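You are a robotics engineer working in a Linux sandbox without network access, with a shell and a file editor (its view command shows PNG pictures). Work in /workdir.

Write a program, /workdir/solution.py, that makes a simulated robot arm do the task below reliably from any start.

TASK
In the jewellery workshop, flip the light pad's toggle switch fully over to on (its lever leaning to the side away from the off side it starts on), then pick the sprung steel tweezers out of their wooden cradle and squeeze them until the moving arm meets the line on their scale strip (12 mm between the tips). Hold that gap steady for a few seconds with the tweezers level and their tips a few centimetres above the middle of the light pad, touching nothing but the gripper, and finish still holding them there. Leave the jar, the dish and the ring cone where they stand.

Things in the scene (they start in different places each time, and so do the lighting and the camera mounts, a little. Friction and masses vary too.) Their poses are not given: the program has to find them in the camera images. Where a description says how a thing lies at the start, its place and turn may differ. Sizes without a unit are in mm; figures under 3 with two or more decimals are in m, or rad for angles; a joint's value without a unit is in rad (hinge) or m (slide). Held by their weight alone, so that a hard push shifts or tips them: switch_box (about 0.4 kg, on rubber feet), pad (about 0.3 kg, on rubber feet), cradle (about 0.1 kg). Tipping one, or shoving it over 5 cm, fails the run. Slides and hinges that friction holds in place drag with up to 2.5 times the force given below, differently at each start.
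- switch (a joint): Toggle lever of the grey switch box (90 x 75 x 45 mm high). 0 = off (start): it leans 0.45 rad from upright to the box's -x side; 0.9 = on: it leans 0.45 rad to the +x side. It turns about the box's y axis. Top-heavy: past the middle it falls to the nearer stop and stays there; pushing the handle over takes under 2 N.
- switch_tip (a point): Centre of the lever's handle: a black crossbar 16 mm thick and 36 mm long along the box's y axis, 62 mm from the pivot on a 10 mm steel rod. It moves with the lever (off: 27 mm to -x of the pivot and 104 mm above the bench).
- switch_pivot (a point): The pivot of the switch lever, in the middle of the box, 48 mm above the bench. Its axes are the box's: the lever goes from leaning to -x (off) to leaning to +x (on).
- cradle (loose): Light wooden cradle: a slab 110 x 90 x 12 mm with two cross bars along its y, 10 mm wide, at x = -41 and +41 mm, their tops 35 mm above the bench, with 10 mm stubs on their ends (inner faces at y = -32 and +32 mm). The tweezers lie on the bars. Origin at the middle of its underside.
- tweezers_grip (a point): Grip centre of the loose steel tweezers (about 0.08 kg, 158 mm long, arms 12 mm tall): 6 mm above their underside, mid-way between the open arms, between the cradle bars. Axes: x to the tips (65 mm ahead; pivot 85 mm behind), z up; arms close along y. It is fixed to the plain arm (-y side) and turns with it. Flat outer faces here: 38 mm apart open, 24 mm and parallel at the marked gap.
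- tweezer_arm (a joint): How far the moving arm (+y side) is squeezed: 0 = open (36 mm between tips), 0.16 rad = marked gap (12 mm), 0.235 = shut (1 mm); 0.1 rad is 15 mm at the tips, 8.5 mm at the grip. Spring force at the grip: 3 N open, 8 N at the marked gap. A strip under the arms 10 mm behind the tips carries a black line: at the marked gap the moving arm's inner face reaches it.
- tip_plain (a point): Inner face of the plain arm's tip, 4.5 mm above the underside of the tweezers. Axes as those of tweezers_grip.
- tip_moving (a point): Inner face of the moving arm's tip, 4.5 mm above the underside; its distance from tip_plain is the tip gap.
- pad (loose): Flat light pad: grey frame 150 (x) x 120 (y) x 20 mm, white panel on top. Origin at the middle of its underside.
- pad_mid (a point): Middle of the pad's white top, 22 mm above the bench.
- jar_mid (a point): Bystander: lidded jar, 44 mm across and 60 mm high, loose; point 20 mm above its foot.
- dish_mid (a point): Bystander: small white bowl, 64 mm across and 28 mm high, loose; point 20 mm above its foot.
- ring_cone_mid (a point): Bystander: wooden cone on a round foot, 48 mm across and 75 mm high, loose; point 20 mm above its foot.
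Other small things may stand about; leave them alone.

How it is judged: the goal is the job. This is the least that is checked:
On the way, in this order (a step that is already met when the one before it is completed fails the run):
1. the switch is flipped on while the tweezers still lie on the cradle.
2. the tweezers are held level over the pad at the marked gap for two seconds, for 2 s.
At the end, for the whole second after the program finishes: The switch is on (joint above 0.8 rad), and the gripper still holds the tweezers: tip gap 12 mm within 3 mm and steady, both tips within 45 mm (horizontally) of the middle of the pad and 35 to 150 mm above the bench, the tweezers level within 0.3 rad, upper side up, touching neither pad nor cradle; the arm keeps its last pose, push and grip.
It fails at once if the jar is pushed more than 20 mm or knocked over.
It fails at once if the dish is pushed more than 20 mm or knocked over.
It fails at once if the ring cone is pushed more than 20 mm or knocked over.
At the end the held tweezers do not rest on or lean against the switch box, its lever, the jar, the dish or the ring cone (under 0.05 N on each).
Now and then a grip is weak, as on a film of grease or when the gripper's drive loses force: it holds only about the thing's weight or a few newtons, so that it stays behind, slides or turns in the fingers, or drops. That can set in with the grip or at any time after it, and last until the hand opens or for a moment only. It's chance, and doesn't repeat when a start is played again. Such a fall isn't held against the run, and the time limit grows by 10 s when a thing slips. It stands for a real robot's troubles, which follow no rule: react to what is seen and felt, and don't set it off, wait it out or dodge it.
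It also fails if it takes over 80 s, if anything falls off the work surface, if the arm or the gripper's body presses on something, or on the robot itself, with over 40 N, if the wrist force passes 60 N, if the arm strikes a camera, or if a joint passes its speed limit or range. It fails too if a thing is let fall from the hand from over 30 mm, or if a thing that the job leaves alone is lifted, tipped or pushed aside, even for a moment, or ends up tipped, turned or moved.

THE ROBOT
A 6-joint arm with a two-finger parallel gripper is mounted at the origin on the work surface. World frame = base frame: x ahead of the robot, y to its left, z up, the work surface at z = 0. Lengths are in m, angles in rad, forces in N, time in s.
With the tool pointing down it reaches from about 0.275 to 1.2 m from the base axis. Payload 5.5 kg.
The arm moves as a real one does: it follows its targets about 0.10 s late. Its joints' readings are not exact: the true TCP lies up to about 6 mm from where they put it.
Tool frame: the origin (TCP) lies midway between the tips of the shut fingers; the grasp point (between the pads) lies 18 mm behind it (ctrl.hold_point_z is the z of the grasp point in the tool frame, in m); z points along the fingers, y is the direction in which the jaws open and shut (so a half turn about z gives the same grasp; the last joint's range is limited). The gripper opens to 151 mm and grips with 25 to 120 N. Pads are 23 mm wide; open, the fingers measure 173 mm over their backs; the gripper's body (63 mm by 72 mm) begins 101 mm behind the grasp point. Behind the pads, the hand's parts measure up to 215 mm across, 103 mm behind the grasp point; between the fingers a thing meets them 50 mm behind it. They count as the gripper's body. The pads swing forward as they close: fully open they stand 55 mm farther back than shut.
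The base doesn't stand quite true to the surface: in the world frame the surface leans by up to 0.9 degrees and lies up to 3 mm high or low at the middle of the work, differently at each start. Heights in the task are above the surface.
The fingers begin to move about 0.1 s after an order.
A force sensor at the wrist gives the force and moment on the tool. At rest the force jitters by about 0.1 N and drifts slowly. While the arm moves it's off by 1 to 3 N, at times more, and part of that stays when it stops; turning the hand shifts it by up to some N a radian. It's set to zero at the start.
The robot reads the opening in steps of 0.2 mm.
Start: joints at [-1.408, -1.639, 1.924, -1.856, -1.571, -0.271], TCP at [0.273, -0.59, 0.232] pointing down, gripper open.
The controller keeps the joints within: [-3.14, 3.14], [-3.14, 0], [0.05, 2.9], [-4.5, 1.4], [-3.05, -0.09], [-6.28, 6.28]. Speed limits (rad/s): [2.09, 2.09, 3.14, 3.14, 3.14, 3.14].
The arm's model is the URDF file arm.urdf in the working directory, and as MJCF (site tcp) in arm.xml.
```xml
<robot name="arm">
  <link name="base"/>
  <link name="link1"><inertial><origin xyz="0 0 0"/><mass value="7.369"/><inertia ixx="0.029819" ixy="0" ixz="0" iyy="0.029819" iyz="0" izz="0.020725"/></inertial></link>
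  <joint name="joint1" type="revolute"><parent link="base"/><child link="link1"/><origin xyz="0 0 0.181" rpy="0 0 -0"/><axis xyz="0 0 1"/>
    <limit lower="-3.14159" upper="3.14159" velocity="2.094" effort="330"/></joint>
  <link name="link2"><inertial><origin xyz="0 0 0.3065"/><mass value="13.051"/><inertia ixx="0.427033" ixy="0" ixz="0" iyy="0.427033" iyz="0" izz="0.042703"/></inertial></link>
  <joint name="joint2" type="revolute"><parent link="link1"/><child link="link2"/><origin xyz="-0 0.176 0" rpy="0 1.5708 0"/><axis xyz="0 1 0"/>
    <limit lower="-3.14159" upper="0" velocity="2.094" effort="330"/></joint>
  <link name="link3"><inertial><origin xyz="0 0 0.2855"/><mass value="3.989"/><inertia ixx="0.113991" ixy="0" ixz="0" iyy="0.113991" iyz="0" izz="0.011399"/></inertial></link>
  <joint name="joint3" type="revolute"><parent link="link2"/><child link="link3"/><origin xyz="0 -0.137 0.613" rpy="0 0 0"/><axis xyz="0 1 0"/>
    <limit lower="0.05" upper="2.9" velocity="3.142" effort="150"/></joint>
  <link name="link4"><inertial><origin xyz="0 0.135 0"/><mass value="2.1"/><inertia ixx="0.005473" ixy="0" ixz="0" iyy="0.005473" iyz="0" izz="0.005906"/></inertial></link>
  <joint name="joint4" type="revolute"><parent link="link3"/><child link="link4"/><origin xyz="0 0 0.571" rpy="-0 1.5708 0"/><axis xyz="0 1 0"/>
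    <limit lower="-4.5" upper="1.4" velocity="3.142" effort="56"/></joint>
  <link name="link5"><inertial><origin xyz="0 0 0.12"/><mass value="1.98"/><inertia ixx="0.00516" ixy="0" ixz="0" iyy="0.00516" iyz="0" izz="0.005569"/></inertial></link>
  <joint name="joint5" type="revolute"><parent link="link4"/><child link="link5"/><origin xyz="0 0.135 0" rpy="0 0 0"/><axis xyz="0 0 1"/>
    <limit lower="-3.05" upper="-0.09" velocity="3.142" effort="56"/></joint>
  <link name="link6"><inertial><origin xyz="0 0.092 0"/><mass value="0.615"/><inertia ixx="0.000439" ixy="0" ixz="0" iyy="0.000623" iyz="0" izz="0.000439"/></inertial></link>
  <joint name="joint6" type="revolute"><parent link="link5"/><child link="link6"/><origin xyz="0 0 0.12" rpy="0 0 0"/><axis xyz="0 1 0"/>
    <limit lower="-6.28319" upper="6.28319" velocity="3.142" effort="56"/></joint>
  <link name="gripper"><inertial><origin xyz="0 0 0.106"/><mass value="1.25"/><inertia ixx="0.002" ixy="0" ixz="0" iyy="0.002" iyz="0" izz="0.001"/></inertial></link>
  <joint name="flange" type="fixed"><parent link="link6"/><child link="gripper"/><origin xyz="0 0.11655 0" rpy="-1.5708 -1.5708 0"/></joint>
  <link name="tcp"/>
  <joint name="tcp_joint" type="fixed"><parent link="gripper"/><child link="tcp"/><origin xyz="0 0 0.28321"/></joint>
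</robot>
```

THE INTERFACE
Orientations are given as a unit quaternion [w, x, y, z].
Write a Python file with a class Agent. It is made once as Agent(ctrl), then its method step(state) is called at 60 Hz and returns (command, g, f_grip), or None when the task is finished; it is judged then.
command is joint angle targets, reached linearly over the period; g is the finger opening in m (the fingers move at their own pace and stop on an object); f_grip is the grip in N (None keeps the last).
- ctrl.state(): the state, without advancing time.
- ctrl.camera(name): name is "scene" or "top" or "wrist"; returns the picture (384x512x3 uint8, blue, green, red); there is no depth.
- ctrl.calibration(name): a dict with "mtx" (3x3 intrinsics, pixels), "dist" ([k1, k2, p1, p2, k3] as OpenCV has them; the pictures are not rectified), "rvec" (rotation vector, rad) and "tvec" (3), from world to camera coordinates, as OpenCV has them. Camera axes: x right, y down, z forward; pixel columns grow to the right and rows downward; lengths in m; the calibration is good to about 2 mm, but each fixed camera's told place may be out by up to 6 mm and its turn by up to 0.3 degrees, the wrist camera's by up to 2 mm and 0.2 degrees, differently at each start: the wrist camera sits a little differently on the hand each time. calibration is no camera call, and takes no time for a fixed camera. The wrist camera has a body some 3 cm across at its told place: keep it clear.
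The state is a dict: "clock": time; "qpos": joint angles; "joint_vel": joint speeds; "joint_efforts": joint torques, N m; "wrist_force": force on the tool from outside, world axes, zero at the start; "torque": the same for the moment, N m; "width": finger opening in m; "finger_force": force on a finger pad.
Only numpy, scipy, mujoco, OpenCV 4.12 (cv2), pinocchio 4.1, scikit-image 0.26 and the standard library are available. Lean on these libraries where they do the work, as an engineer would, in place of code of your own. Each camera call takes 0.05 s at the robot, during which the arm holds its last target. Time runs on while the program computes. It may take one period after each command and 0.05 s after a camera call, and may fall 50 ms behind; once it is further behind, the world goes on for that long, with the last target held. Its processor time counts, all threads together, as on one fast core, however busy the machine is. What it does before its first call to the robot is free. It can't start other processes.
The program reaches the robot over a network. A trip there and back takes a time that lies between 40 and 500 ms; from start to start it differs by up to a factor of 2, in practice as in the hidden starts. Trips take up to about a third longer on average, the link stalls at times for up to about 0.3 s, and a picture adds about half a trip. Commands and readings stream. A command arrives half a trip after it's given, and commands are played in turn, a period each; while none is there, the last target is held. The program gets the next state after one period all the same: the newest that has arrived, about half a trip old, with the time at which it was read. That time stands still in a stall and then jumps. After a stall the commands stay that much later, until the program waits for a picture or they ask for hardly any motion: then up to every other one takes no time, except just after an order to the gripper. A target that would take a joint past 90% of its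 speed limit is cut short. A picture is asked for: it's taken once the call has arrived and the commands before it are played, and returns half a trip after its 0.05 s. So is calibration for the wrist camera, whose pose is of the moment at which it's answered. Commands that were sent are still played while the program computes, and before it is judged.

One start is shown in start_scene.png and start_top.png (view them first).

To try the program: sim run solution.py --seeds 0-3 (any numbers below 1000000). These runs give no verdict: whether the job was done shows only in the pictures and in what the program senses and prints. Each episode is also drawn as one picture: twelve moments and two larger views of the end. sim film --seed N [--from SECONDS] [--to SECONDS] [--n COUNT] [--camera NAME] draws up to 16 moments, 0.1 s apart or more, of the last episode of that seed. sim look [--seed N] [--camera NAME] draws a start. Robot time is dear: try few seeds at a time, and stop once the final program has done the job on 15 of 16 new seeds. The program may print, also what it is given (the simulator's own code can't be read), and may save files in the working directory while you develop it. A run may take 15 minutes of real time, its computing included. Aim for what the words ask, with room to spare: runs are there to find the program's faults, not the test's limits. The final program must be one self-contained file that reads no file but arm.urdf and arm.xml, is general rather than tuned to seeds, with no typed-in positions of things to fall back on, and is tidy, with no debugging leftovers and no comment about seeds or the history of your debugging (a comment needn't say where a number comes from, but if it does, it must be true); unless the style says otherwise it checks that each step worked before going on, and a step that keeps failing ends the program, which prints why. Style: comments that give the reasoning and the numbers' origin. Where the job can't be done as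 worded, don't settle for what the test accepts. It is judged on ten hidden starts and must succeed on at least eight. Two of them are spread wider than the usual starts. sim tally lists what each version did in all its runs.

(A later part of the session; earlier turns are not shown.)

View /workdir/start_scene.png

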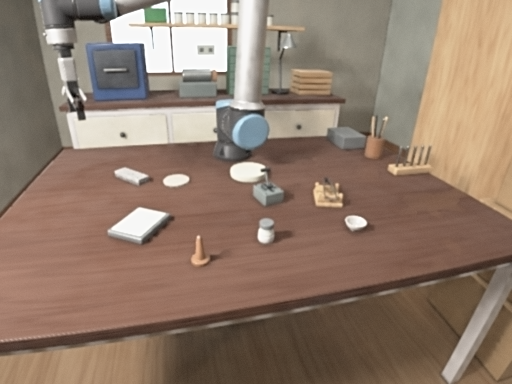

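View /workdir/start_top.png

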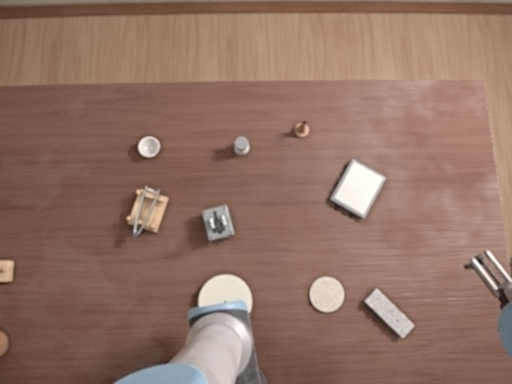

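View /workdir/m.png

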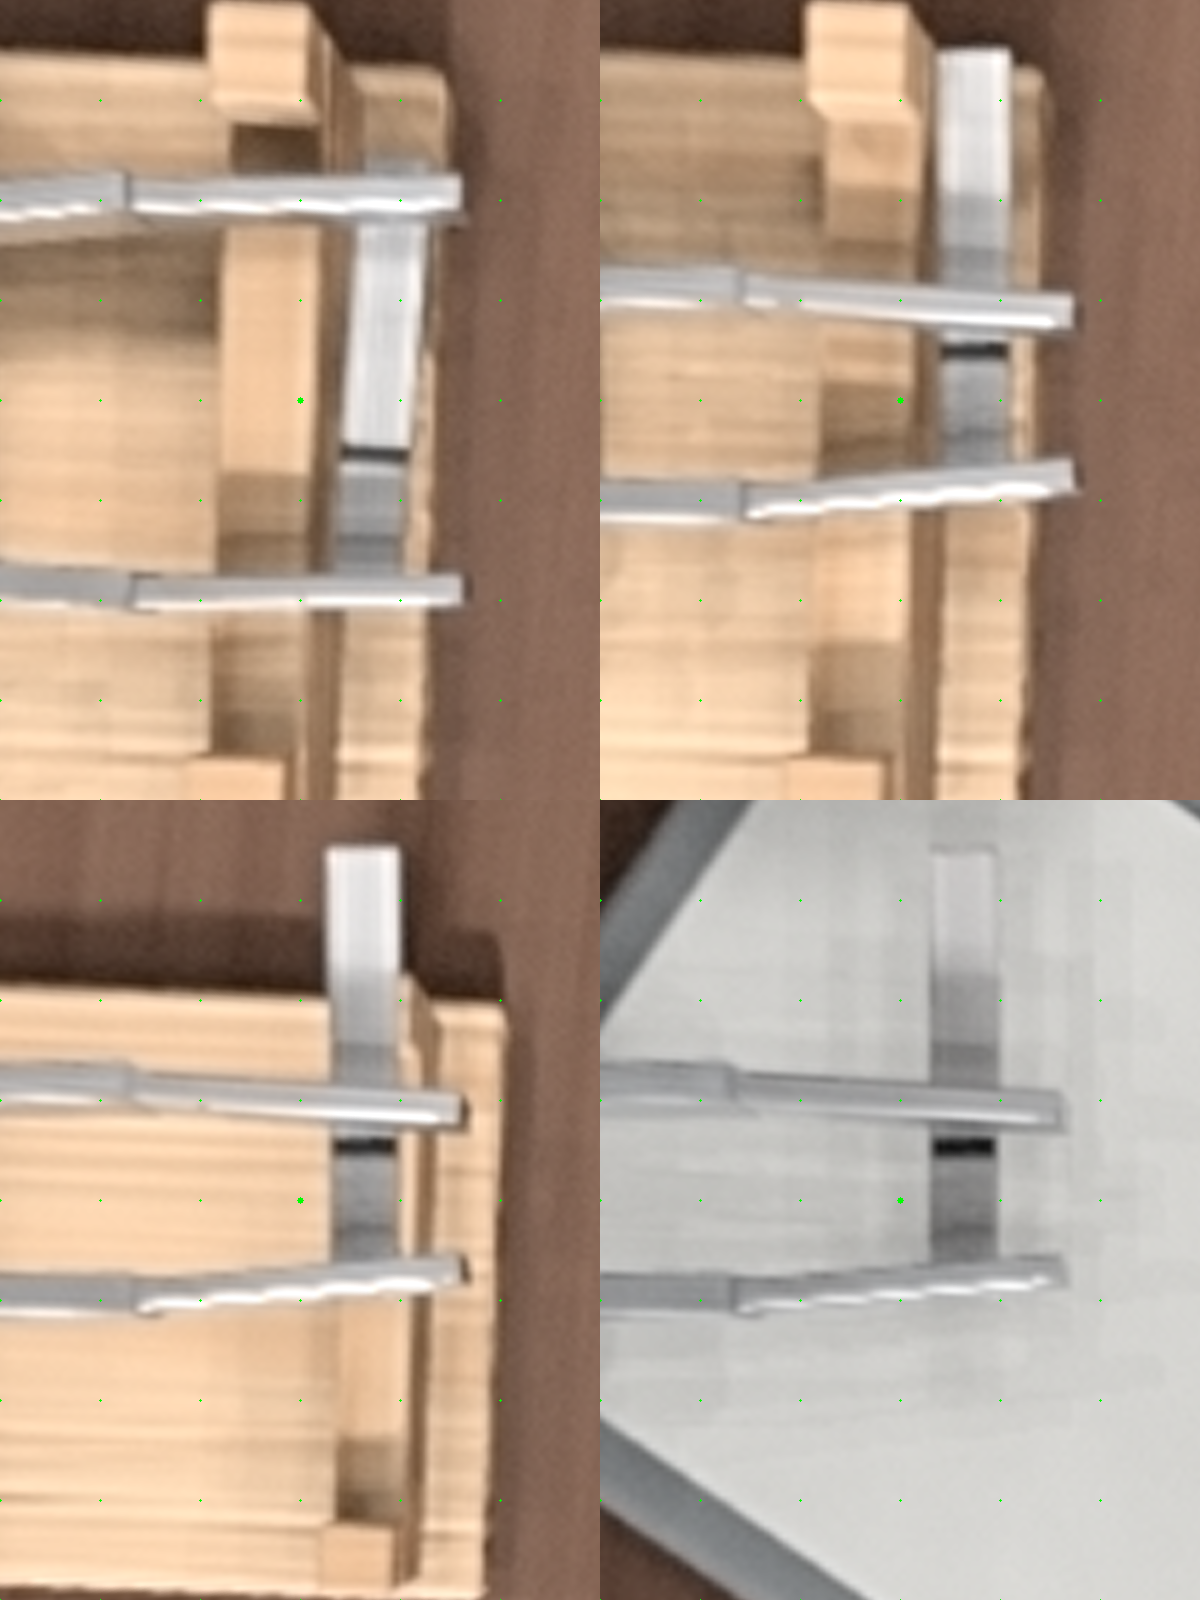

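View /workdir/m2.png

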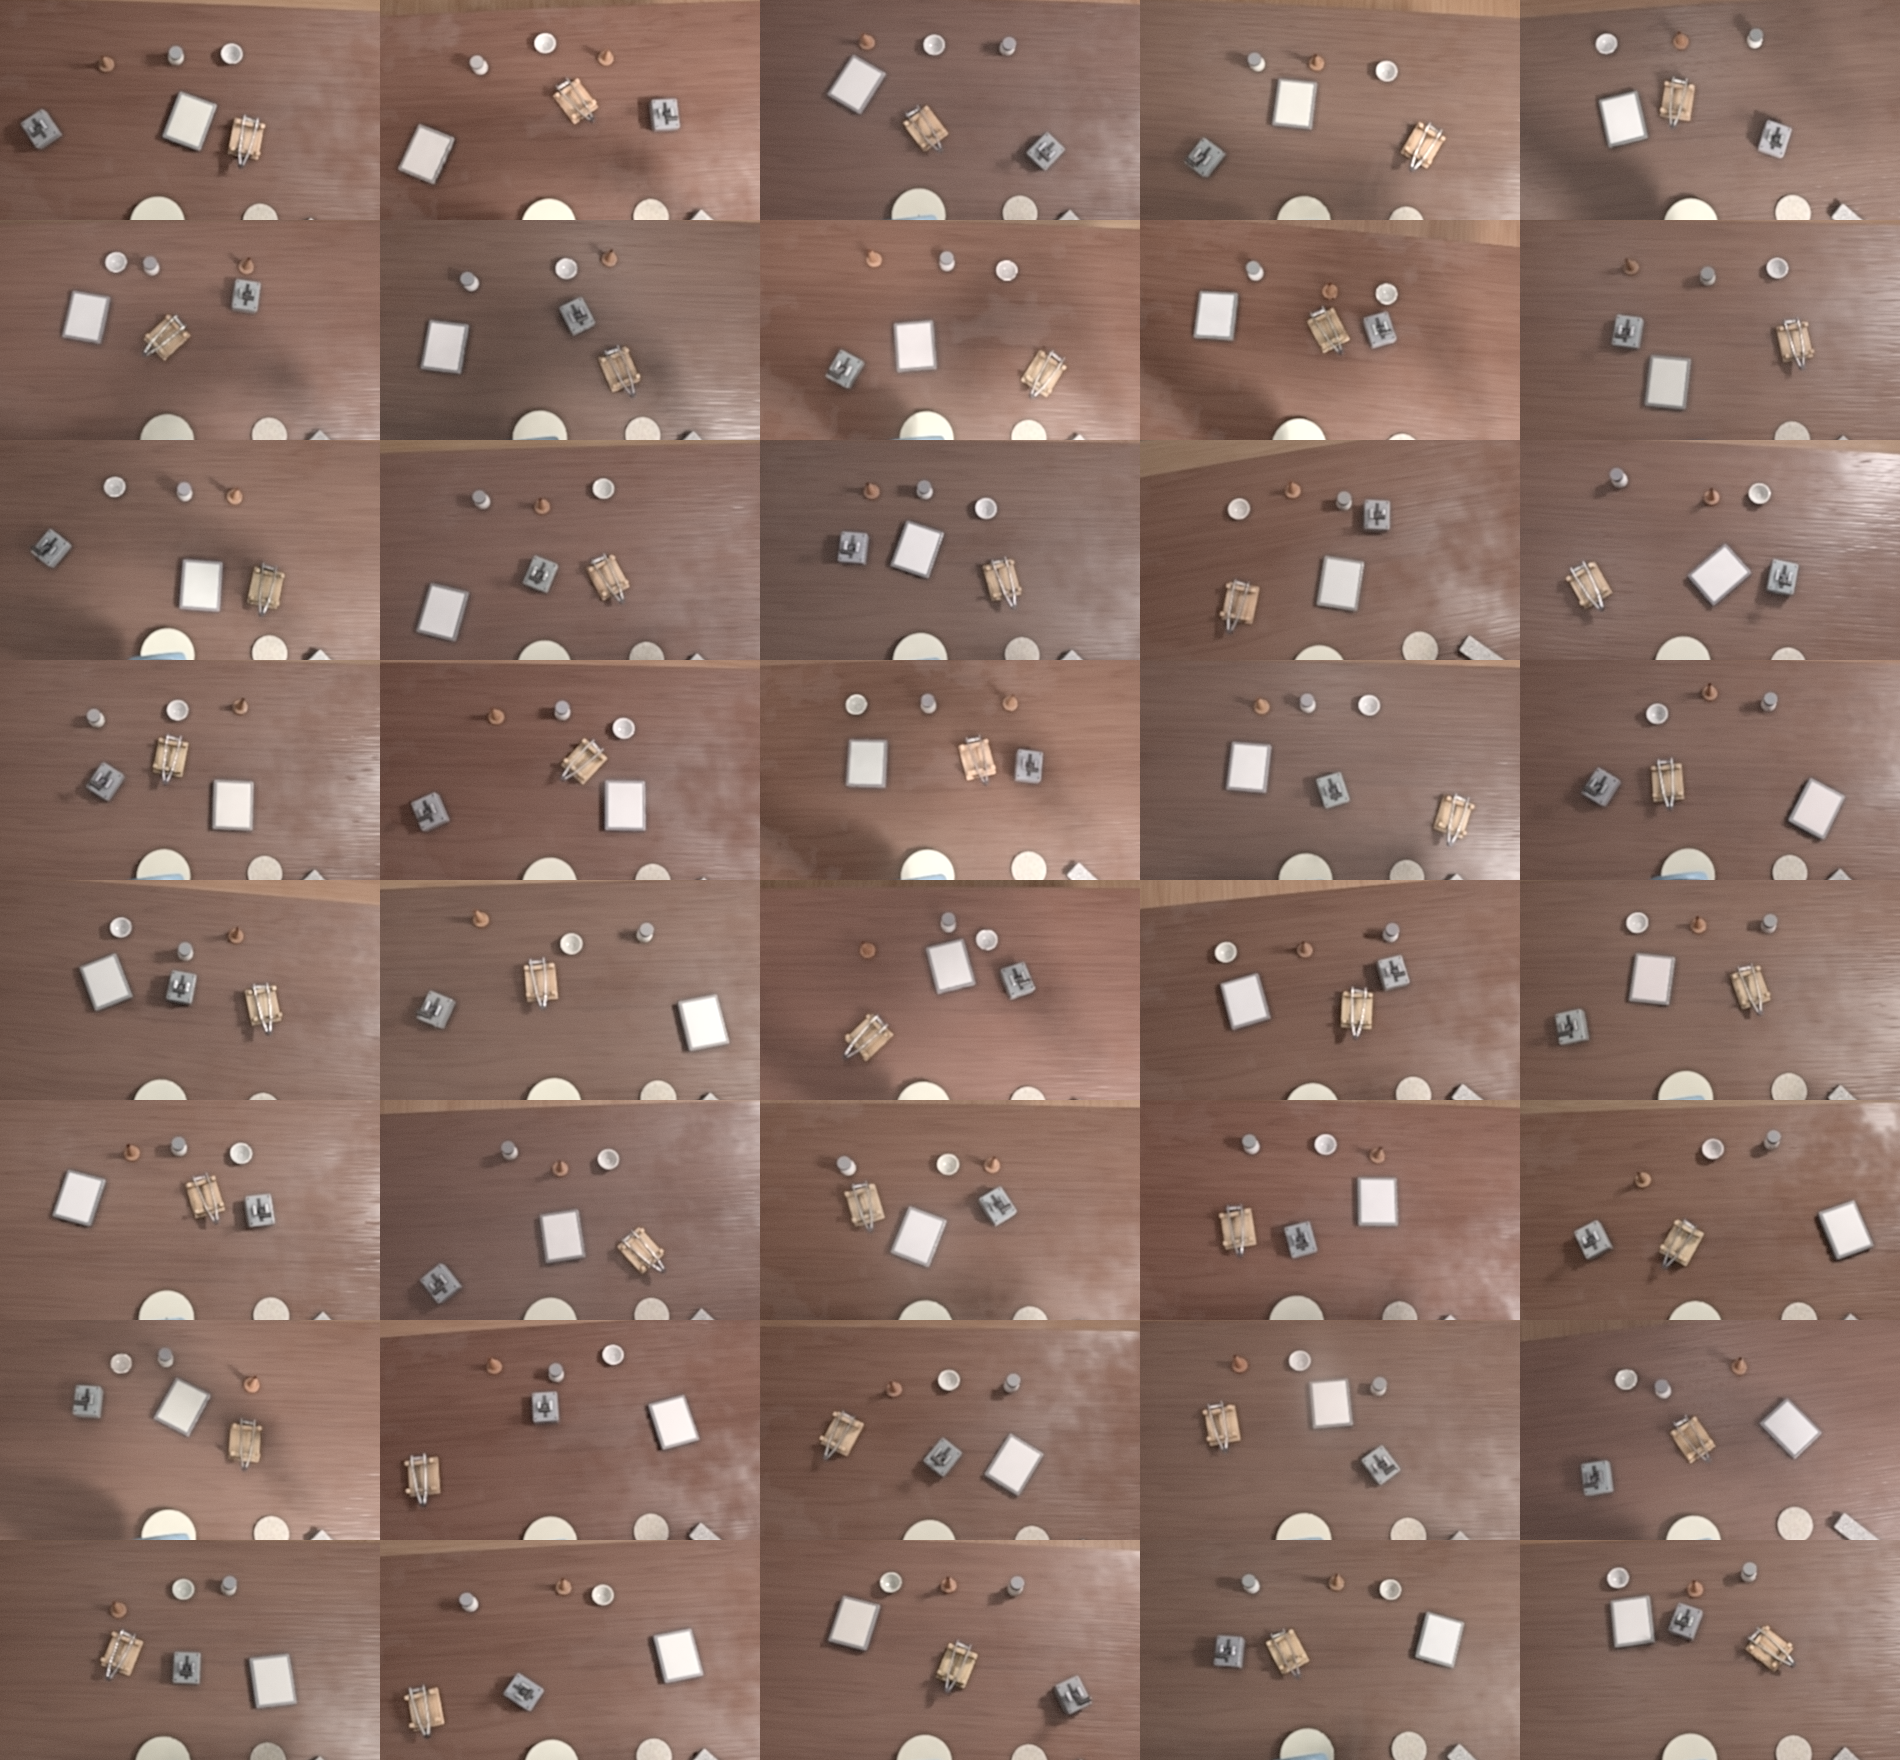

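```bash
cd /workdir; cat > solution.py <<'E'
"""Flip the light pad's switch, then hold the tweezers over the pad, squeezed to their mark.

The top camera only says roughly where things are. Whatever is touched is first measured with
the wrist camera, whose pose comes from the same joint readings that steer the hand, so the
readings' error (up to 6 mm at the TCP) largely cancels.

The gripper's least force (25 N) is well above the tweezers' spring (8 N), so the gap is set by
the finger opening, and the spring's force on the pads tells whether they are still in the hand.

Units are m, rad, N and s. Poses are 4x4 matrices in the world frame. Colours are CIE Lab.
"""
import os

import cv2
import mujoco
import numpy as np
from scipy.interpolate import CubicSpline
from scipy.ndimage import gaussian_filter1d, map_coordinates
from scipy.optimize import least_squares
from scipy.spatial.transform import Rotation

MM = 1e-3
RATE = 60

# ---- Robot (from the task text) ----
JOINT_SPEED = np.array([2.09, 2.09, 3.14, 3.14, 3.14, 3.14])
OPEN = 150 * MM
PAD_HALF_WIDTH = 11.5 * MM
GRIP_FORCE = 40.0           # five times the spring, so that the fingers reach the opening asked for
FINGER_LINK = 80 * MM       # the swing radius that puts the open pads 55 mm back
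SAFE_Z = 0.14               # TCP height that clears the tallest thing, the lever (118 mm)

# ---- Things (from the task text unless marked as measured) ----
BOX_SIZE, BOX_TOP = (90 * MM, 75 * MM), 45 * MM
PIVOT_ABOVE_BOX = 3 * MM
LEVER, LEVER_STOP, HANDLE_RADIUS = 62 * MM, 0.45, 8 * MM
PAD_SIZE, PAD_TOP = (150 * MM, 120 * MM), 22 * MM
PANEL_SIZE = (134 * MM, 104 * MM)       # the pad's white panel, measured in wrist pictures
CRADLED_Z = 41 * MM                     # grip centre of the tweezers on their cradle
ARM_HALF_HEIGHT = 6 * MM
PIVOT_X, TIP_X = -85 * MM, 65 * MM
MARKED_ANGLE, MARKED_GAP = 0.16, 12 * MM
OPEN_WIDTH, MARKED_WIDTH = 38 * MM, 24 * MM
# Measured in wrist pictures, in the frame of the grip centre with the arms at the marked gap:
# the centre line of an arm's top face (x, |y|, z), the tips' thickness, and the black line.
ARM_LINE = np.array([[-85, 0, 6], [-43, 10, 6], [33, 10, 6], [34, 10, 3], [65, 7.75, 3]]) * MM
TIP_THICKNESS = 3.5 * MM
MARK = np.array([55, 6.5, -5]) * MM

# ---- Choices ----
# The wrist moment puts the tweezers' centre of mass about 20 mm behind the grip centre. Gripping
# 10 mm back halves the twist on the pads and still leaves 14 mm to the cradle's rear bar.
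GRIP_X = -10 * MM
APPROACH_WIDTH = 54 * MM    # 8 mm of play on each side of the open arms
HOVER = 45 * MM             # tips above the pad's top
HOLD_TIME = 3.5
TRIES = 3                   # of a look or a push
GRIP_TRIES = 5

# Rough plan views for template matching: rectangles (x, y, length, width in mm; colour) painted
# in turn on the bench's colour. The colours are typical values from the cameras' pictures.
BENCH, WHITE, GREY, DARK, WOOD = (45, 13, 11), (88, 1, 2), (60, 0, 0), (30, 0, 0), (72, 9, 24)
PAD_SKETCH = [(0, 0, 150, 120, GREY), (0, 0, 134, 104, WHITE)]
BOX_SKETCH = [(0, 0, 90, 75, (64, 0, 0)), (0, 0, 70, 11, DARK), (0, 0, 14, 28, DARK)]
CRADLE_SKETCH = [(0, 0, 110, 90, WOOD)]


class Failure(Exception):
    """A step that cannot be completed; the message says why."""


# ------------------------------------------------------------------ geometry

def pose(position=(0, 0, 0), yaw=0.0, pitch=0.0, roll=0.0):
    T = np.eye(4)
    T[:3, :3] = Rotation.from_euler("ZYX", [yaw, pitch, roll]).as_matrix()
    T[:3, 3] = position
    return T


def hand_down(position, yaw=0.0):
    """Tool pointing down with its x axis, the camera's side, towards `yaw`."""
    return pose(position, yaw, roll=np.pi)


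def apply(T, points):
    return np.asarray(points) @ T[:3, :3].T + T[:3, 3]


def yaw_of(T):
    return np.arctan2(T[1, 0], T[0, 0])


def tilt_of(T):
    return np.arccos(min(1.0, abs(T[2, 2])))


def at_height(T, z):
    T = T.copy()
    T[2, 3] = z
    return T


def distance_to_segment(points, a, b):
    """Distance in plan from points to the segment ab."""
    points, a, b = np.asarray(points)[..., :2], a[:2], b[:2]
    u = np.clip((points - a) @ (b - a) / max((b - a) @ (b - a), 1e-12), 0, 1)
    return np.linalg.norm(points - a - u[..., None] * (b - a), axis=-1)


def pad_setback(width):
    """How far behind the TCP the fingertips stand at a given opening."""
    return FINGER_LINK - np.sqrt(FINGER_LINK ** 2 - (width / 2) ** 2)


class Arm:
    """Kinematics of the TCP."""

    def __init__(self):
        beside = os.path.join(os.path.dirname(os.path.abspath(__file__)), "arm.xml")
        self.model = mujoco.MjModel.from_xml_path(beside if os.path.exists(beside) else "arm.xml")
        self.data = mujoco.MjData(self.model)
        self.site = self.model.site("tcp").id

    def forward(self, q):
        self.data.qpos[:] = q
        mujoco.mj_kinematics(self.model, self.data)
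        T = np.eye(4)
        T[:3, :3] = self.data.site_xmat[self.site].reshape(3, 3)
        T[:3, 3] = self.data.site_xpos[self.site]
        return T

    def inverse(self, target, q):
        """Newton's method from a nearby q, which keeps the arm in its starting posture."""
        q, jac = q.copy(), np.zeros((6, 6))
        low, high = self.model.jnt_range.T
        for _ in range(20):
            T = self.forward(q)
            turn = Rotation.from_matrix(target[:3, :3] @ T[:3, :3].T).as_rotvec()
            error = np.r_[target[:3, 3] - T[:3, 3], turn]
            if np.abs(error).max() < 1e-6 and np.all((q > low + 0.03) & (q < high - 0.03)):
                return q
            mujoco.mj_comPos(self.model, self.data)
            mujoco.mj_jacSite(self.model, self.data, jac[:3], jac[3:], self.site)
            q += np.linalg.lstsq(jac, error, rcond=None)[0]
        raise Failure(f"the arm cannot reach {np.round(target[:3, 3], 3)}")

    def line(self, q, target):
        """Joint path q(u), u in 0..1, for a straight line and an even turn to the target."""
        start = self.forward(q)
        shift = target[:3, 3] - start[:3, 3]
        turn = Rotation.from_matrix(target[:3, :3] @ start[:3, :3].T).as_rotvec()
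        knots, path = np.linspace(0, 1, 13), [q]
        for u in knots[1:]:
            T = pose(start[:3, 3] + u * shift)
            T[:3, :3] = Rotation.from_rotvec(u * turn).as_matrix() @ start[:3, :3]
            path.append(self.inverse(T, path[-1]))
        return CubicSpline(knots, path), np.linalg.norm(shift)


# ------------------------------------------------------------------ vision

def camera_pose(calibration):
    T = pose(np.ravel(calibration["tvec"]))
    T[:3, :3] = Rotation.from_rotvec(np.ravel(calibration["rvec"])).as_matrix()
    return np.linalg.inv(T)


class View:
    """An undistorted picture whose colours can be looked up at 3-D points."""

    def __init__(self, image, calibration, camera):
        self.K, self.camera, self.to_camera = calibration["mtx"], camera, np.linalg.inv(camera)
        size = image.shape[1::-1]
        maps = cv2.initUndistortRectifyMap(self.K, calibration["dist"], None, self.K, size,
                                           cv2.CV_32FC1)
        image = cv2.remap(image, *maps, cv2.INTER_CUBIC, borderMode=cv2.BORDER_REPLICATE)
        self.lab = cv2.cvtColor(image.astype(np.float32) / 255, cv2.COLOR_BGR2Lab)
        self.background = np.median(self.lab[::4, ::4][:48].reshape(-1, 3), axis=0)

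    def hide(self, corners):
        """Paint over a convex body, so that it cannot be taken for something else."""
        hull = cv2.convexHull(self.project(corners).astype(np.int32))
        cv2.fillConvexPoly(self.lab, hull, self.background.tolist())

    def project(self, points):
        p = apply(self.to_camera, points) @ self.K.T
        return p[..., :2] / p[..., 2:]

    def sample(self, points):
        uv = self.project(points).astype(np.float32)
        flat = uv.reshape(len(uv), -1, 2)
        lab = cv2.remap(self.lab, flat, None, cv2.INTER_LINEAR, borderMode=cv2.BORDER_CONSTANT,
                        borderValue=self.background.tolist())
        return lab.reshape(*uv.shape[:-1], 3)

    def plan(self, frame, half_x, half_y, step):
        """The frame's xy plane as an image (rows along x), and each pixel's place in the frame."""
        nx, ny = round(half_x / step), round(half_y / step)
        grid = np.zeros((2 * nx + 1, 2 * ny + 1, 3))
        grid[..., :2] = np.moveaxis(np.mgrid[-nx:nx + 1, -ny:ny + 1], 0, -1) * step
        return self.sample(apply(frame, grid)), grid


def chroma(lab):
    return np.hypot(lab[..., 1], lab[..., 2])


def peak_of(score):
    return np.unravel_index(np.argmax(score), score.shape)


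def match_sketch(view, sketch, frame, half_x, half_y, step, turns):
    """Best place and turn (modulo a half turn) of a sketch in a frame's plane, and its score.

    The score, 2 cov / (var + var), is 1 for a perfect match. Unlike plain correlation it is low
    for a faint look-alike such as a patch of glare.
    """
    weights = np.float32([0.6, 1.5, 1.5])       # shadows change lightness more than colour
    radius = round((np.hypot(*sketch[0][2:4]) / 2 + 5) * MM / step)
    image, grid = view.plan(frame, half_x + radius * step, half_y + radius * step, step)
    image, size, inner = image * weights, 2 * radius + 1, (slice(radius, -radius),) * 2
    variance = cv2.blur(image ** 2, (size, size)) - cv2.blur(image, (size, size)) ** 2
    variance = variance.sum(axis=-1)[inner]
    x, y = np.mgrid[-radius:radius + 1, -radius:radius + 1] * step / MM
    best = (-np.inf, None)
    for yaw in np.arange(turns) * np.pi / turns:
        u, v = x * np.cos(yaw) + y * np.sin(yaw), y * np.cos(yaw) - x * np.sin(yaw)
        template = np.full((size, size, 3), BENCH, np.float32)
        for cx, cy, length, width, colour in sketch:
            template[(abs(u - cx) < length / 2) & (abs(v - cy) < width / 2)] = colour
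        template *= weights
        covariance = cv2.matchTemplate(image, template, cv2.TM_CCOEFF) / size ** 2
        score = 2 * covariance / (variance + template.var(axis=(0, 1)).sum())
        at = peak_of(score)
        if score[at] > best[0]:
            best = (score[at], frame @ pose(grid[inner][at], yaw))
    return best


PROFILE_STEP = 0.25 * MM


def edge_response(lab):
    """Along axis 1: a fall in paleness, as from the panel to its frame or the box to the bench."""
    return -gaussian_filter1d(lab[..., 0] - 2 * lab[..., 1], 3, axis=1, order=1) / (PROFILE_STEP / MM)


def steel_response(lab, step=PROFILE_STEP):
    """Along axis 1: a colourless stripe, about an arm wide, unlike what lies on both its sides.

    This holds on the dark bench, the light cradle and the white pad alike.
    """
    reach = round(4.5 * MM / step)
    colour = lab * np.float32([0.6, 1.5, 1.5])
    padded = np.pad(colour, ((0, 0), (reach, reach), (0, 0)), mode="edge")
    left, right = colour - padded[:, :-2 * reach], colour - padded[:, 2 * reach:]
    contrast = np.sqrt(np.maximum((left * right).sum(axis=-1), 0))
    response = contrast / (contrast + 8) * np.exp(-(chroma(lab) / 14) ** 2)
    return gaussian_filter1d(response, 1.2 * MM / step, axis=1)


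def search_across(view, points, normals, response, reach):
    """Offset along each normal, within `reach`, of the strongest response, and its strength."""
    n, margin = round(reach / PROFILE_STEP), round(8 * MM / PROFILE_STEP)
    offsets = np.arange(-n - margin, n + margin + 1) * PROFILE_STEP
    lines = points[:, None] + offsets[None, :, None] * normals[:, None]
    along = np.cross(normals, (0, 0, 1))[:, None] * MM
    profile = np.mean([response(view.sample(lines + k * along)) for k in (-1.5, 0, 1.5)], axis=0)
    profile = profile[:, margin:-margin]
    at = profile.argmax(axis=1)
    is_peak = (at > 0) & (at < 2 * n)
    return offsets[margin + at], profile.max(axis=1) * is_peak


def fit_outline(views, start, outline, response, least, reaches, tilt_sigma):
    """Refine a pose until the outline lies on the response's peaks in all the views.

    Returns the pose and the share of outline points that found a peak within 1.2 pixels.
    """
    points, normals = outline
    origin, yaw = start[:3, 3], yaw_of(start)
    first = Rotation.from_matrix(start[:3, :3]).as_euler("ZYX")
    # Weak priors: they only matter for what the views leave undecided.
    sigma = np.array([30 * MM, 30 * MM, 15 * MM, 0.5, tilt_sigma, tilt_sigma / 2])
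    x = np.r_[0, 0, 0, 0, first[1:]]

    def to_pose(x):
        return pose(origin + x[:3], yaw + x[3], x[4], x[5])

    def misses(x, matches):
        world = apply(to_pose(x), points)
        return np.concatenate([((view.project(world[keep]) - pixel) * across).sum(axis=1)
                               for view, keep, pixel, across in matches])

    for reach in reaches:
        T, matches = to_pose(x), []
        world, sideways = apply(T, points), normals @ T[:3, :3].T
        for view in views:
            offset, strength = search_across(view, world, sideways, response, reach)
            keep = strength > least
            found = world[keep] + offset[keep, None] * sideways[keep]
            pixel = view.project(found)
            tangent = view.project(found + np.cross(sideways[keep], T[:3, 2]) * MM) - pixel
            across = tangent[:, ::-1] * (1, -1) / np.linalg.norm(tangent, axis=1, keepdims=True)
            matches.append((view, keep, pixel, across))
        x = least_squares(lambda x: np.r_[misses(x, matches), x / sigma], x, x_scale=sigma,
                          loss="cauchy", f_scale=0.7, max_nfev=15).x
    return to_pose(x), np.sum(np.abs(misses(x, matches)) < 1.2) / (len(points) * len(views))


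def rectangle_outline(size):
    """Points and outward normals on a rectangle's sides, short of its rounded corners."""
    half, points, normals = np.r_[size, 0] / 2, [], []
    for normal in np.array([(1, 0, 0), (-1, 0, 0), (0, 1, 0), (0, -1, 0)], float):
        for u in np.linspace(-0.8, 0.8, 12):
            points.append((normal + u * np.cross(normal, (0, 0, 1))) * half)
            normals.append(normal)
    return np.array(points), np.array(normals)


def tweezers_outline(squeeze=0.0, stations=np.arange(-70, 63, 5) * MM):
    """Points and normals on the centre lines of the arms, the moving (+y) arm first."""
    points, normals = [], []
    for side in (1, -1):
        def line(x):
            y, z = (np.interp(x, ARM_LINE[:, 0], ARM_LINE[:, k]) for k in (1, 2))
            spread = pose((PIVOT_X, 0, 0), side * (MARKED_ANGLE - squeeze) / 2)
            return apply(spread, np.c_[x - PIVOT_X, side * y, z])
        across = np.cross((0, 0, 1), line(stations + MM) - line(stations - MM))
        points.append(line(stations))
        normals.append(across / np.linalg.norm(across, axis=1, keepdims=True))
    return np.vstack(points), np.vstack(normals)


def find_rectangle(view, rough, sketch, size):
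    """Pose of the box's top or the pad's panel; its apparent size gives its height."""
    score, T = match_sketch(view, sketch, rough, 40 * MM, 40 * MM, 1.5 * MM, 36)
    T, share = fit_outline([view], T, rectangle_outline(size), edge_response, 3.0,
                           np.array([6, 4, 3]) * MM, 0.002)
    return T if share > 0.55 and abs(T[2, 3] - rough[2, 3]) < 20 * MM else None


def handle_centre(lean):
    """The handle's centre, from the middle of the box's top, at a lean from upright."""
    return np.array([LEVER * np.sin(lean), 0, PIVOT_ABOVE_BOX + LEVER * np.cos(lean)])


def find_lean(view, box):
    """The lever's lean towards the box's +x: where the black handle is. None if it is unclear."""
    # The handle's two ends are used, because the dark slot runs under its middle.
    x, y = np.meshgrid(np.arange(-11.5, 12), [-15, -13, -11, -9, 9, 11, 13, 15], indexing="ij")
    patch = np.stack([x, y, 0 * x], axis=-1) * MM
    inside = np.abs(patch[:, 0, 0]) < HANDLE_RADIUS
    leans, scores = np.arange(-0.6, 0.6, 0.01), []
    for lean in leans:
        lab = view.sample(apply(box, patch + handle_centre(lean)))
        unlike_black = np.minimum(lab[..., 0] + 3 * chroma(lab), 65)
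        scores.append(unlike_black[~inside].mean() - unlike_black[inside].mean())
    return leans[np.argmax(scores)] if max(scores) > 8 else None


def spot_tweezers(view, centre, radius):
    """Rough level pose of the open tweezers near a point: two steel arms and a dark pivot."""
    step = 1.5 * MM
    points, _ = tweezers_outline(stations=np.arange(-74, 64, 3) * MM)
    cells = np.rint(points[:, :2] / step).astype(int)
    pivot_row = round(PIVOT_X / step)
    n, rows, columns = round(radius / step), -pivot_row + 5, np.abs(cells[:, 1]).max() + 4
    best = (-np.inf, None)
    for yaw in np.arange(0, 2 * np.pi, np.radians(4)):
        frame = pose(centre, yaw)
        lab, grid = view.plan(frame @ pose((0, 0, ARM_HALF_HEIGHT)),
                              (n + rows) * step, (n + columns) * step, step)

        def shifted(image, i, j):
            return image[rows + i:rows + i + 2 * n + 1, columns + j:columns + j + 2 * n + 1]

        steel = steel_response(lab, step)
        dark = cv2.blur(np.clip((70 - lab[..., 0] - 3 * chroma(lab)) / 25, 0, 1), (6, 6))
        arms = [sum(shifted(steel, i, j) for i, j in arm) / len(arm) for arm in np.split(cells, 2)]
        # The geometric mean keeps one long stripe from passing for two arms.
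        score = np.sqrt(arms[0] * arms[1]) * (1 + shifted(dark, pivot_row, 0)) / 2
        at = peak_of(score)
        if score[at] > best[0]:
            best = (score[at], frame @ pose(shifted(grid, 0, 0)[at]))
    return best


def fit_tweezers(views, rough):
    return fit_outline(views, rough, tweezers_outline(), steel_response, 0.12,
                       np.array([8, 6, 4, 3]) * MM, 0.2)


def find_mark(view, held):
    """Where the scale's black line shows in the plane it is expected in, or None."""
    step = 0.2 * MM
    lab, grid = view.plan(held @ pose(MARK), 12 * MM, 8 * MM, step)
    light = cv2.blur(lab[..., 0], (3, 25))          # the line is about 6 mm long and 1 mm wide
    colour = cv2.blur(chroma(lab), (15, 25))
    beside = np.minimum(np.roll(light, 8, axis=1), np.roll(light, -8, axis=1))
    score = ((beside - light) / (beside + 10) * (colour < 10))[:, 8:-8]
    if score.max() < 0.2:
        return None
    rows, columns = np.nonzero(score > 0.8 * score.max())
    near = np.hypot(*(np.array([rows, columns]).T - peak_of(score)).T) * step < 4 * MM
    return apply(held, MARK + grid[:, 8:-8][rows[near], columns[near]].mean(axis=0))


def find_gap(view, held):
    """The gap between the tips of held tweezers, from the arms' thin front ends."""
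    points, normals = tweezers_outline(MARKED_ANGLE, np.arange(37, 64, 2) * MM)
    offset, _ = search_across(view, apply(held, points), normals @ held[:3, :3].T,
                              steel_response, 5 * MM)
    moving, plain = np.split(offset, 2)
    return 2 * ARM_LINE[-1, 1] - TIP_THICKNESS + np.median(moving - plain)
E
cat > dev/t1.py <<'E'
import sys,pickle,glob,time; sys.path.insert(0,'.')
from solution import *
np.set_printoptions(precision=4,suppress=True,linewidth=200)
d=pickle.load(open(glob.glob('dev/p0*')[0],'rb'));cal=d['top'][1]
out=[]
for i in list(range(1,9))+list(range(10,50)):
    im=cv2.imread(f'pics/look_{i}.png');v=View(im,cal,camera_pose(cal));t=time.process_time();r=[]
    for sk,z,c in((PAD_SKETCH,.022,(0,255,0)),(BOX_SKETCH,.045,(255,0,0)),(CRADLE_SKETCH,.025,(0,0,255))):
        s,T=match_sketch(v,sk,pose((.6,0,z)),.27,.55,.004,12);r.append(s)
        l,w=np.array(sk[0][2:4])/2000
        cv2.polylines(im,[v.project(apply(T,[(l,w,0),(l,-w,0),(-l,-w,0),(-l,w,0)])).astype('i4')],True,c,1)
    print(i,np.array(r),round(time.process_time()-t,2));out.append(im[80:300,60:440])
cv2.imwrite('m2.png',np.vstack([np.hstack(out[i:i+6]) for i in range(0,48,6)]))
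E
python dev/t1.py
cat > dev/t2.py <<'E'
import sys,pickle,glob,time; sys.path.insert(0,'.')
from solution import *
np.set_printoptions(precision=4,suppress=True,linewidth=200)
V=lambda d:View(d['im'],d['cal'],camera_pose(d['cal']))
def sh(T): return None if T is None else np.r_[T[:3,3],Rotation.from_matrix(T[:3,:3]).as_euler('ZYX')]
P1=pickle.load(open('dev/p1.pkl','rb'))[0];P2=pickle.load(open('dev/p2.pkl','rb'))[0]
for d in P1[:3]+P2[:1]:
    t=time.process_time();T=find_rectangle(V(d),pose((.549,-.168,.045)),BOX_SKETCH,BOX_SIZE);print(sh(T),find_lean(V(d),T),time.process_time()-t)
for d in (P1[7],P2[9]): print(sh(find_rectangle(V(d),pose((.52,.29,.022)),PAD_SKETCH,PANEL_SIZE)))
for ds,c in (([P1[3],P1[0]],(.58,0,.041)),([P1[3],P1[4]],(.58,0,.041)),([P1[6],P1[3]],(.58,0,.041)),([P2[8],P2[9]],(.5,.29,.028)),([P2[9],P2[8]],(.5,.29,.028))):
    t=time.process_time();s,T=spot_tweezers(V(ds[0]),c,.04);t1=time.process_time();T2,q=fit_tweezers([V(d) for d in ds],T);print(s,sh(T),sh(T2),q,t1-t,time.process_time()-t1)
A=Arm()
for i in (2,3,4,7):
    H=A.forward(P2[i]['q']);held=H@pose((0,0,-.016),roll=np.pi);m=find_mark(V(P2[i]),held);print(apply(np.linalg.inv(held),m),find_gap(V(P2[i]),held))
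E
python dev/t2.py
```

View /workdir/m2.png

```text
1 [0.9045 0.7459 0.6117] 0.26
2 [0.8676 0.7487 0.796 ] 0.26
3 [0.8618 0.6999 0.6698] 0.26
4 [0.9055 0.7642 0.6923] 0.25
5 [0.8774 0.6955 0.6153] 0.26
6 [0.8557 0.733  0.633 ] 0.26
7 [0.8482 0.6474 0.625 ] 0.26
8 [0.911  0.7629 0.6193] 0.26
10 [0.8781 0.7412 0.6068] 0.26
11 [0.9026 0.782  0.6687] 0.26
12 [0.8803 0.6962 0.7448] 0.26
13 [0.8734 0.7222 0.6261] 0.26
14 [0.8895 0.6979 0.6729] 0.26
15 [0.9123 0.8036 0.6383] 0.26
16 [0.8546 0.6846 0.6345] 0.26
17 [0.9111 0.7725 0.5979] 0.26
18 [0.9238 0.8174 0.6441] 0.27
19 [0.8635 0.7123 0.5689] 0.26
20 [0.8796 0.7006 0.6108] 0.26
21 [0.8997 0.7389 0.6702] 0.26
22 [0.8657 0.6731 0.6511] 0.26
23 [0.9041 0.7197 0.5867] 0.26
24 [0.8783 0.7141 0.6339] 0.26
25 [0.8754 0.7225 0.6448] 0.26
26 [0.8825 0.7361 0.6594] 0.26
27 [0.9337 0.7838 0.6839] 0.26
28 [0.8632 0.7406 0.6315] 0.26
29 [0.8511 0.7044 0.6346] 0.28
30 [0.8851 0.711  0.5924] 0.27
31 [0.8625 0.6402 0.6741] 0.26
32 [0.889  0.8001 0.6033] 0.27
33 [0.9184 0.7229 0.6594] 0.27
34 [0.8476 0.7127 0.6561] 0.28
35 [0.9048 0.7082 0.6369] 0.28
36 [0.8456 0.7042 0.6868] 0.27
37 [0.8836 0.7529 0.6039] 0.27
38 [0.9241 0.8254 0.5961] 0.27
39 [0.8789 0.7479 0.6227] 0.27
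40 [0.8916 0.7534 0.6967] 0.27
41 [0.9084 0.7842 0.5532] 0.26
42 [0.879  0.7813 0.6227] 0.27
43 [0.8527 0.6865 0.6705] 0.27
44 [0.88   0.7195 0.7383] 0.27
45 [0.8619 0.7938 0.6087] 0.27
46 [0.8828 0.7935 0.645 ] 0.27
47 [0.8788 0.6512 0.6276] 0.27
48 [0.8762 0.7104 0.7634] 0.27
49 [0.8455 0.6881 0.6542] 0.26
[ 0.5431 -0.1626  0.0471  0.0182 -0.0001  0.    ] -0.47999999999999987 0.21812872700000008
[ 0.5425 -0.1629  0.0478  0.0175  0.      0.    ] -0.44999999999999984 0.1330497369999999
[ 0.5426 -0.1634  0.0472  0.015  -0.0001 -0.    ] -0.44999999999999984 0.12897400999999986
[ 0.5428 -0.1628  0.0459  0.017  -0.0001  0.    ] 0.45000000000000095 0.12974858900000008
[ 0.5144  0.2974  0.0191  2.6559 -0.0003 -0.    ]
[ 0.5155  0.2929  0.0209  2.656   0.     -0.0001]
0.48770142 [ 0.5838 -0.0055  0.041   0.1396  0.      0.    ] [ 0.5825 -0.0066  0.043   0.1175 -0.0062 -0.0131] 0.9629629629629629 0.1664663609999999 0.04173800700000019
0.48770142 [ 0.5838 -0.0055  0.041   0.1396  0.      0.    ] [ 0.5847 -0.0065  0.0446  0.1274  0.0682 -0.0022] 0.9814814814814815 0.14827705499999988 0.04875056500000019
0.5730963 [ 0.5827 -0.0087  0.041   0.1396  0.      0.    ] [ 0.5863 -0.0068  0.049   0.1137  0.0227  0.0565] 0.9444444444444444 0.14459644100000002 0.04999861100000036
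0.40354726 [0.5051 0.2968 0.028  0.1396 0.     0.    ] [0.5136 0.2976 0.0383 0.1615 0.0036 0.0033] 0.7685185185185185 0.14519322800000012 0.044909005999999696
0.44278172 [0.507  0.294  0.028  0.1396 0.     0.    ] [0.5133 0.2976 0.0383 0.1605 0.004  0.0135] 0.7592592592592593 0.1465830669999999 0.05176077000000001
[ 0.0561  0.006  -0.005 ] 0.013000000000000001
[ 0.0553  0.0064 -0.005 ] 0.012625
[ 0.0551  0.0064 -0.005 ] 0.012125
[ 0.0551  0.0064 -0.005 ] 0.011625
```

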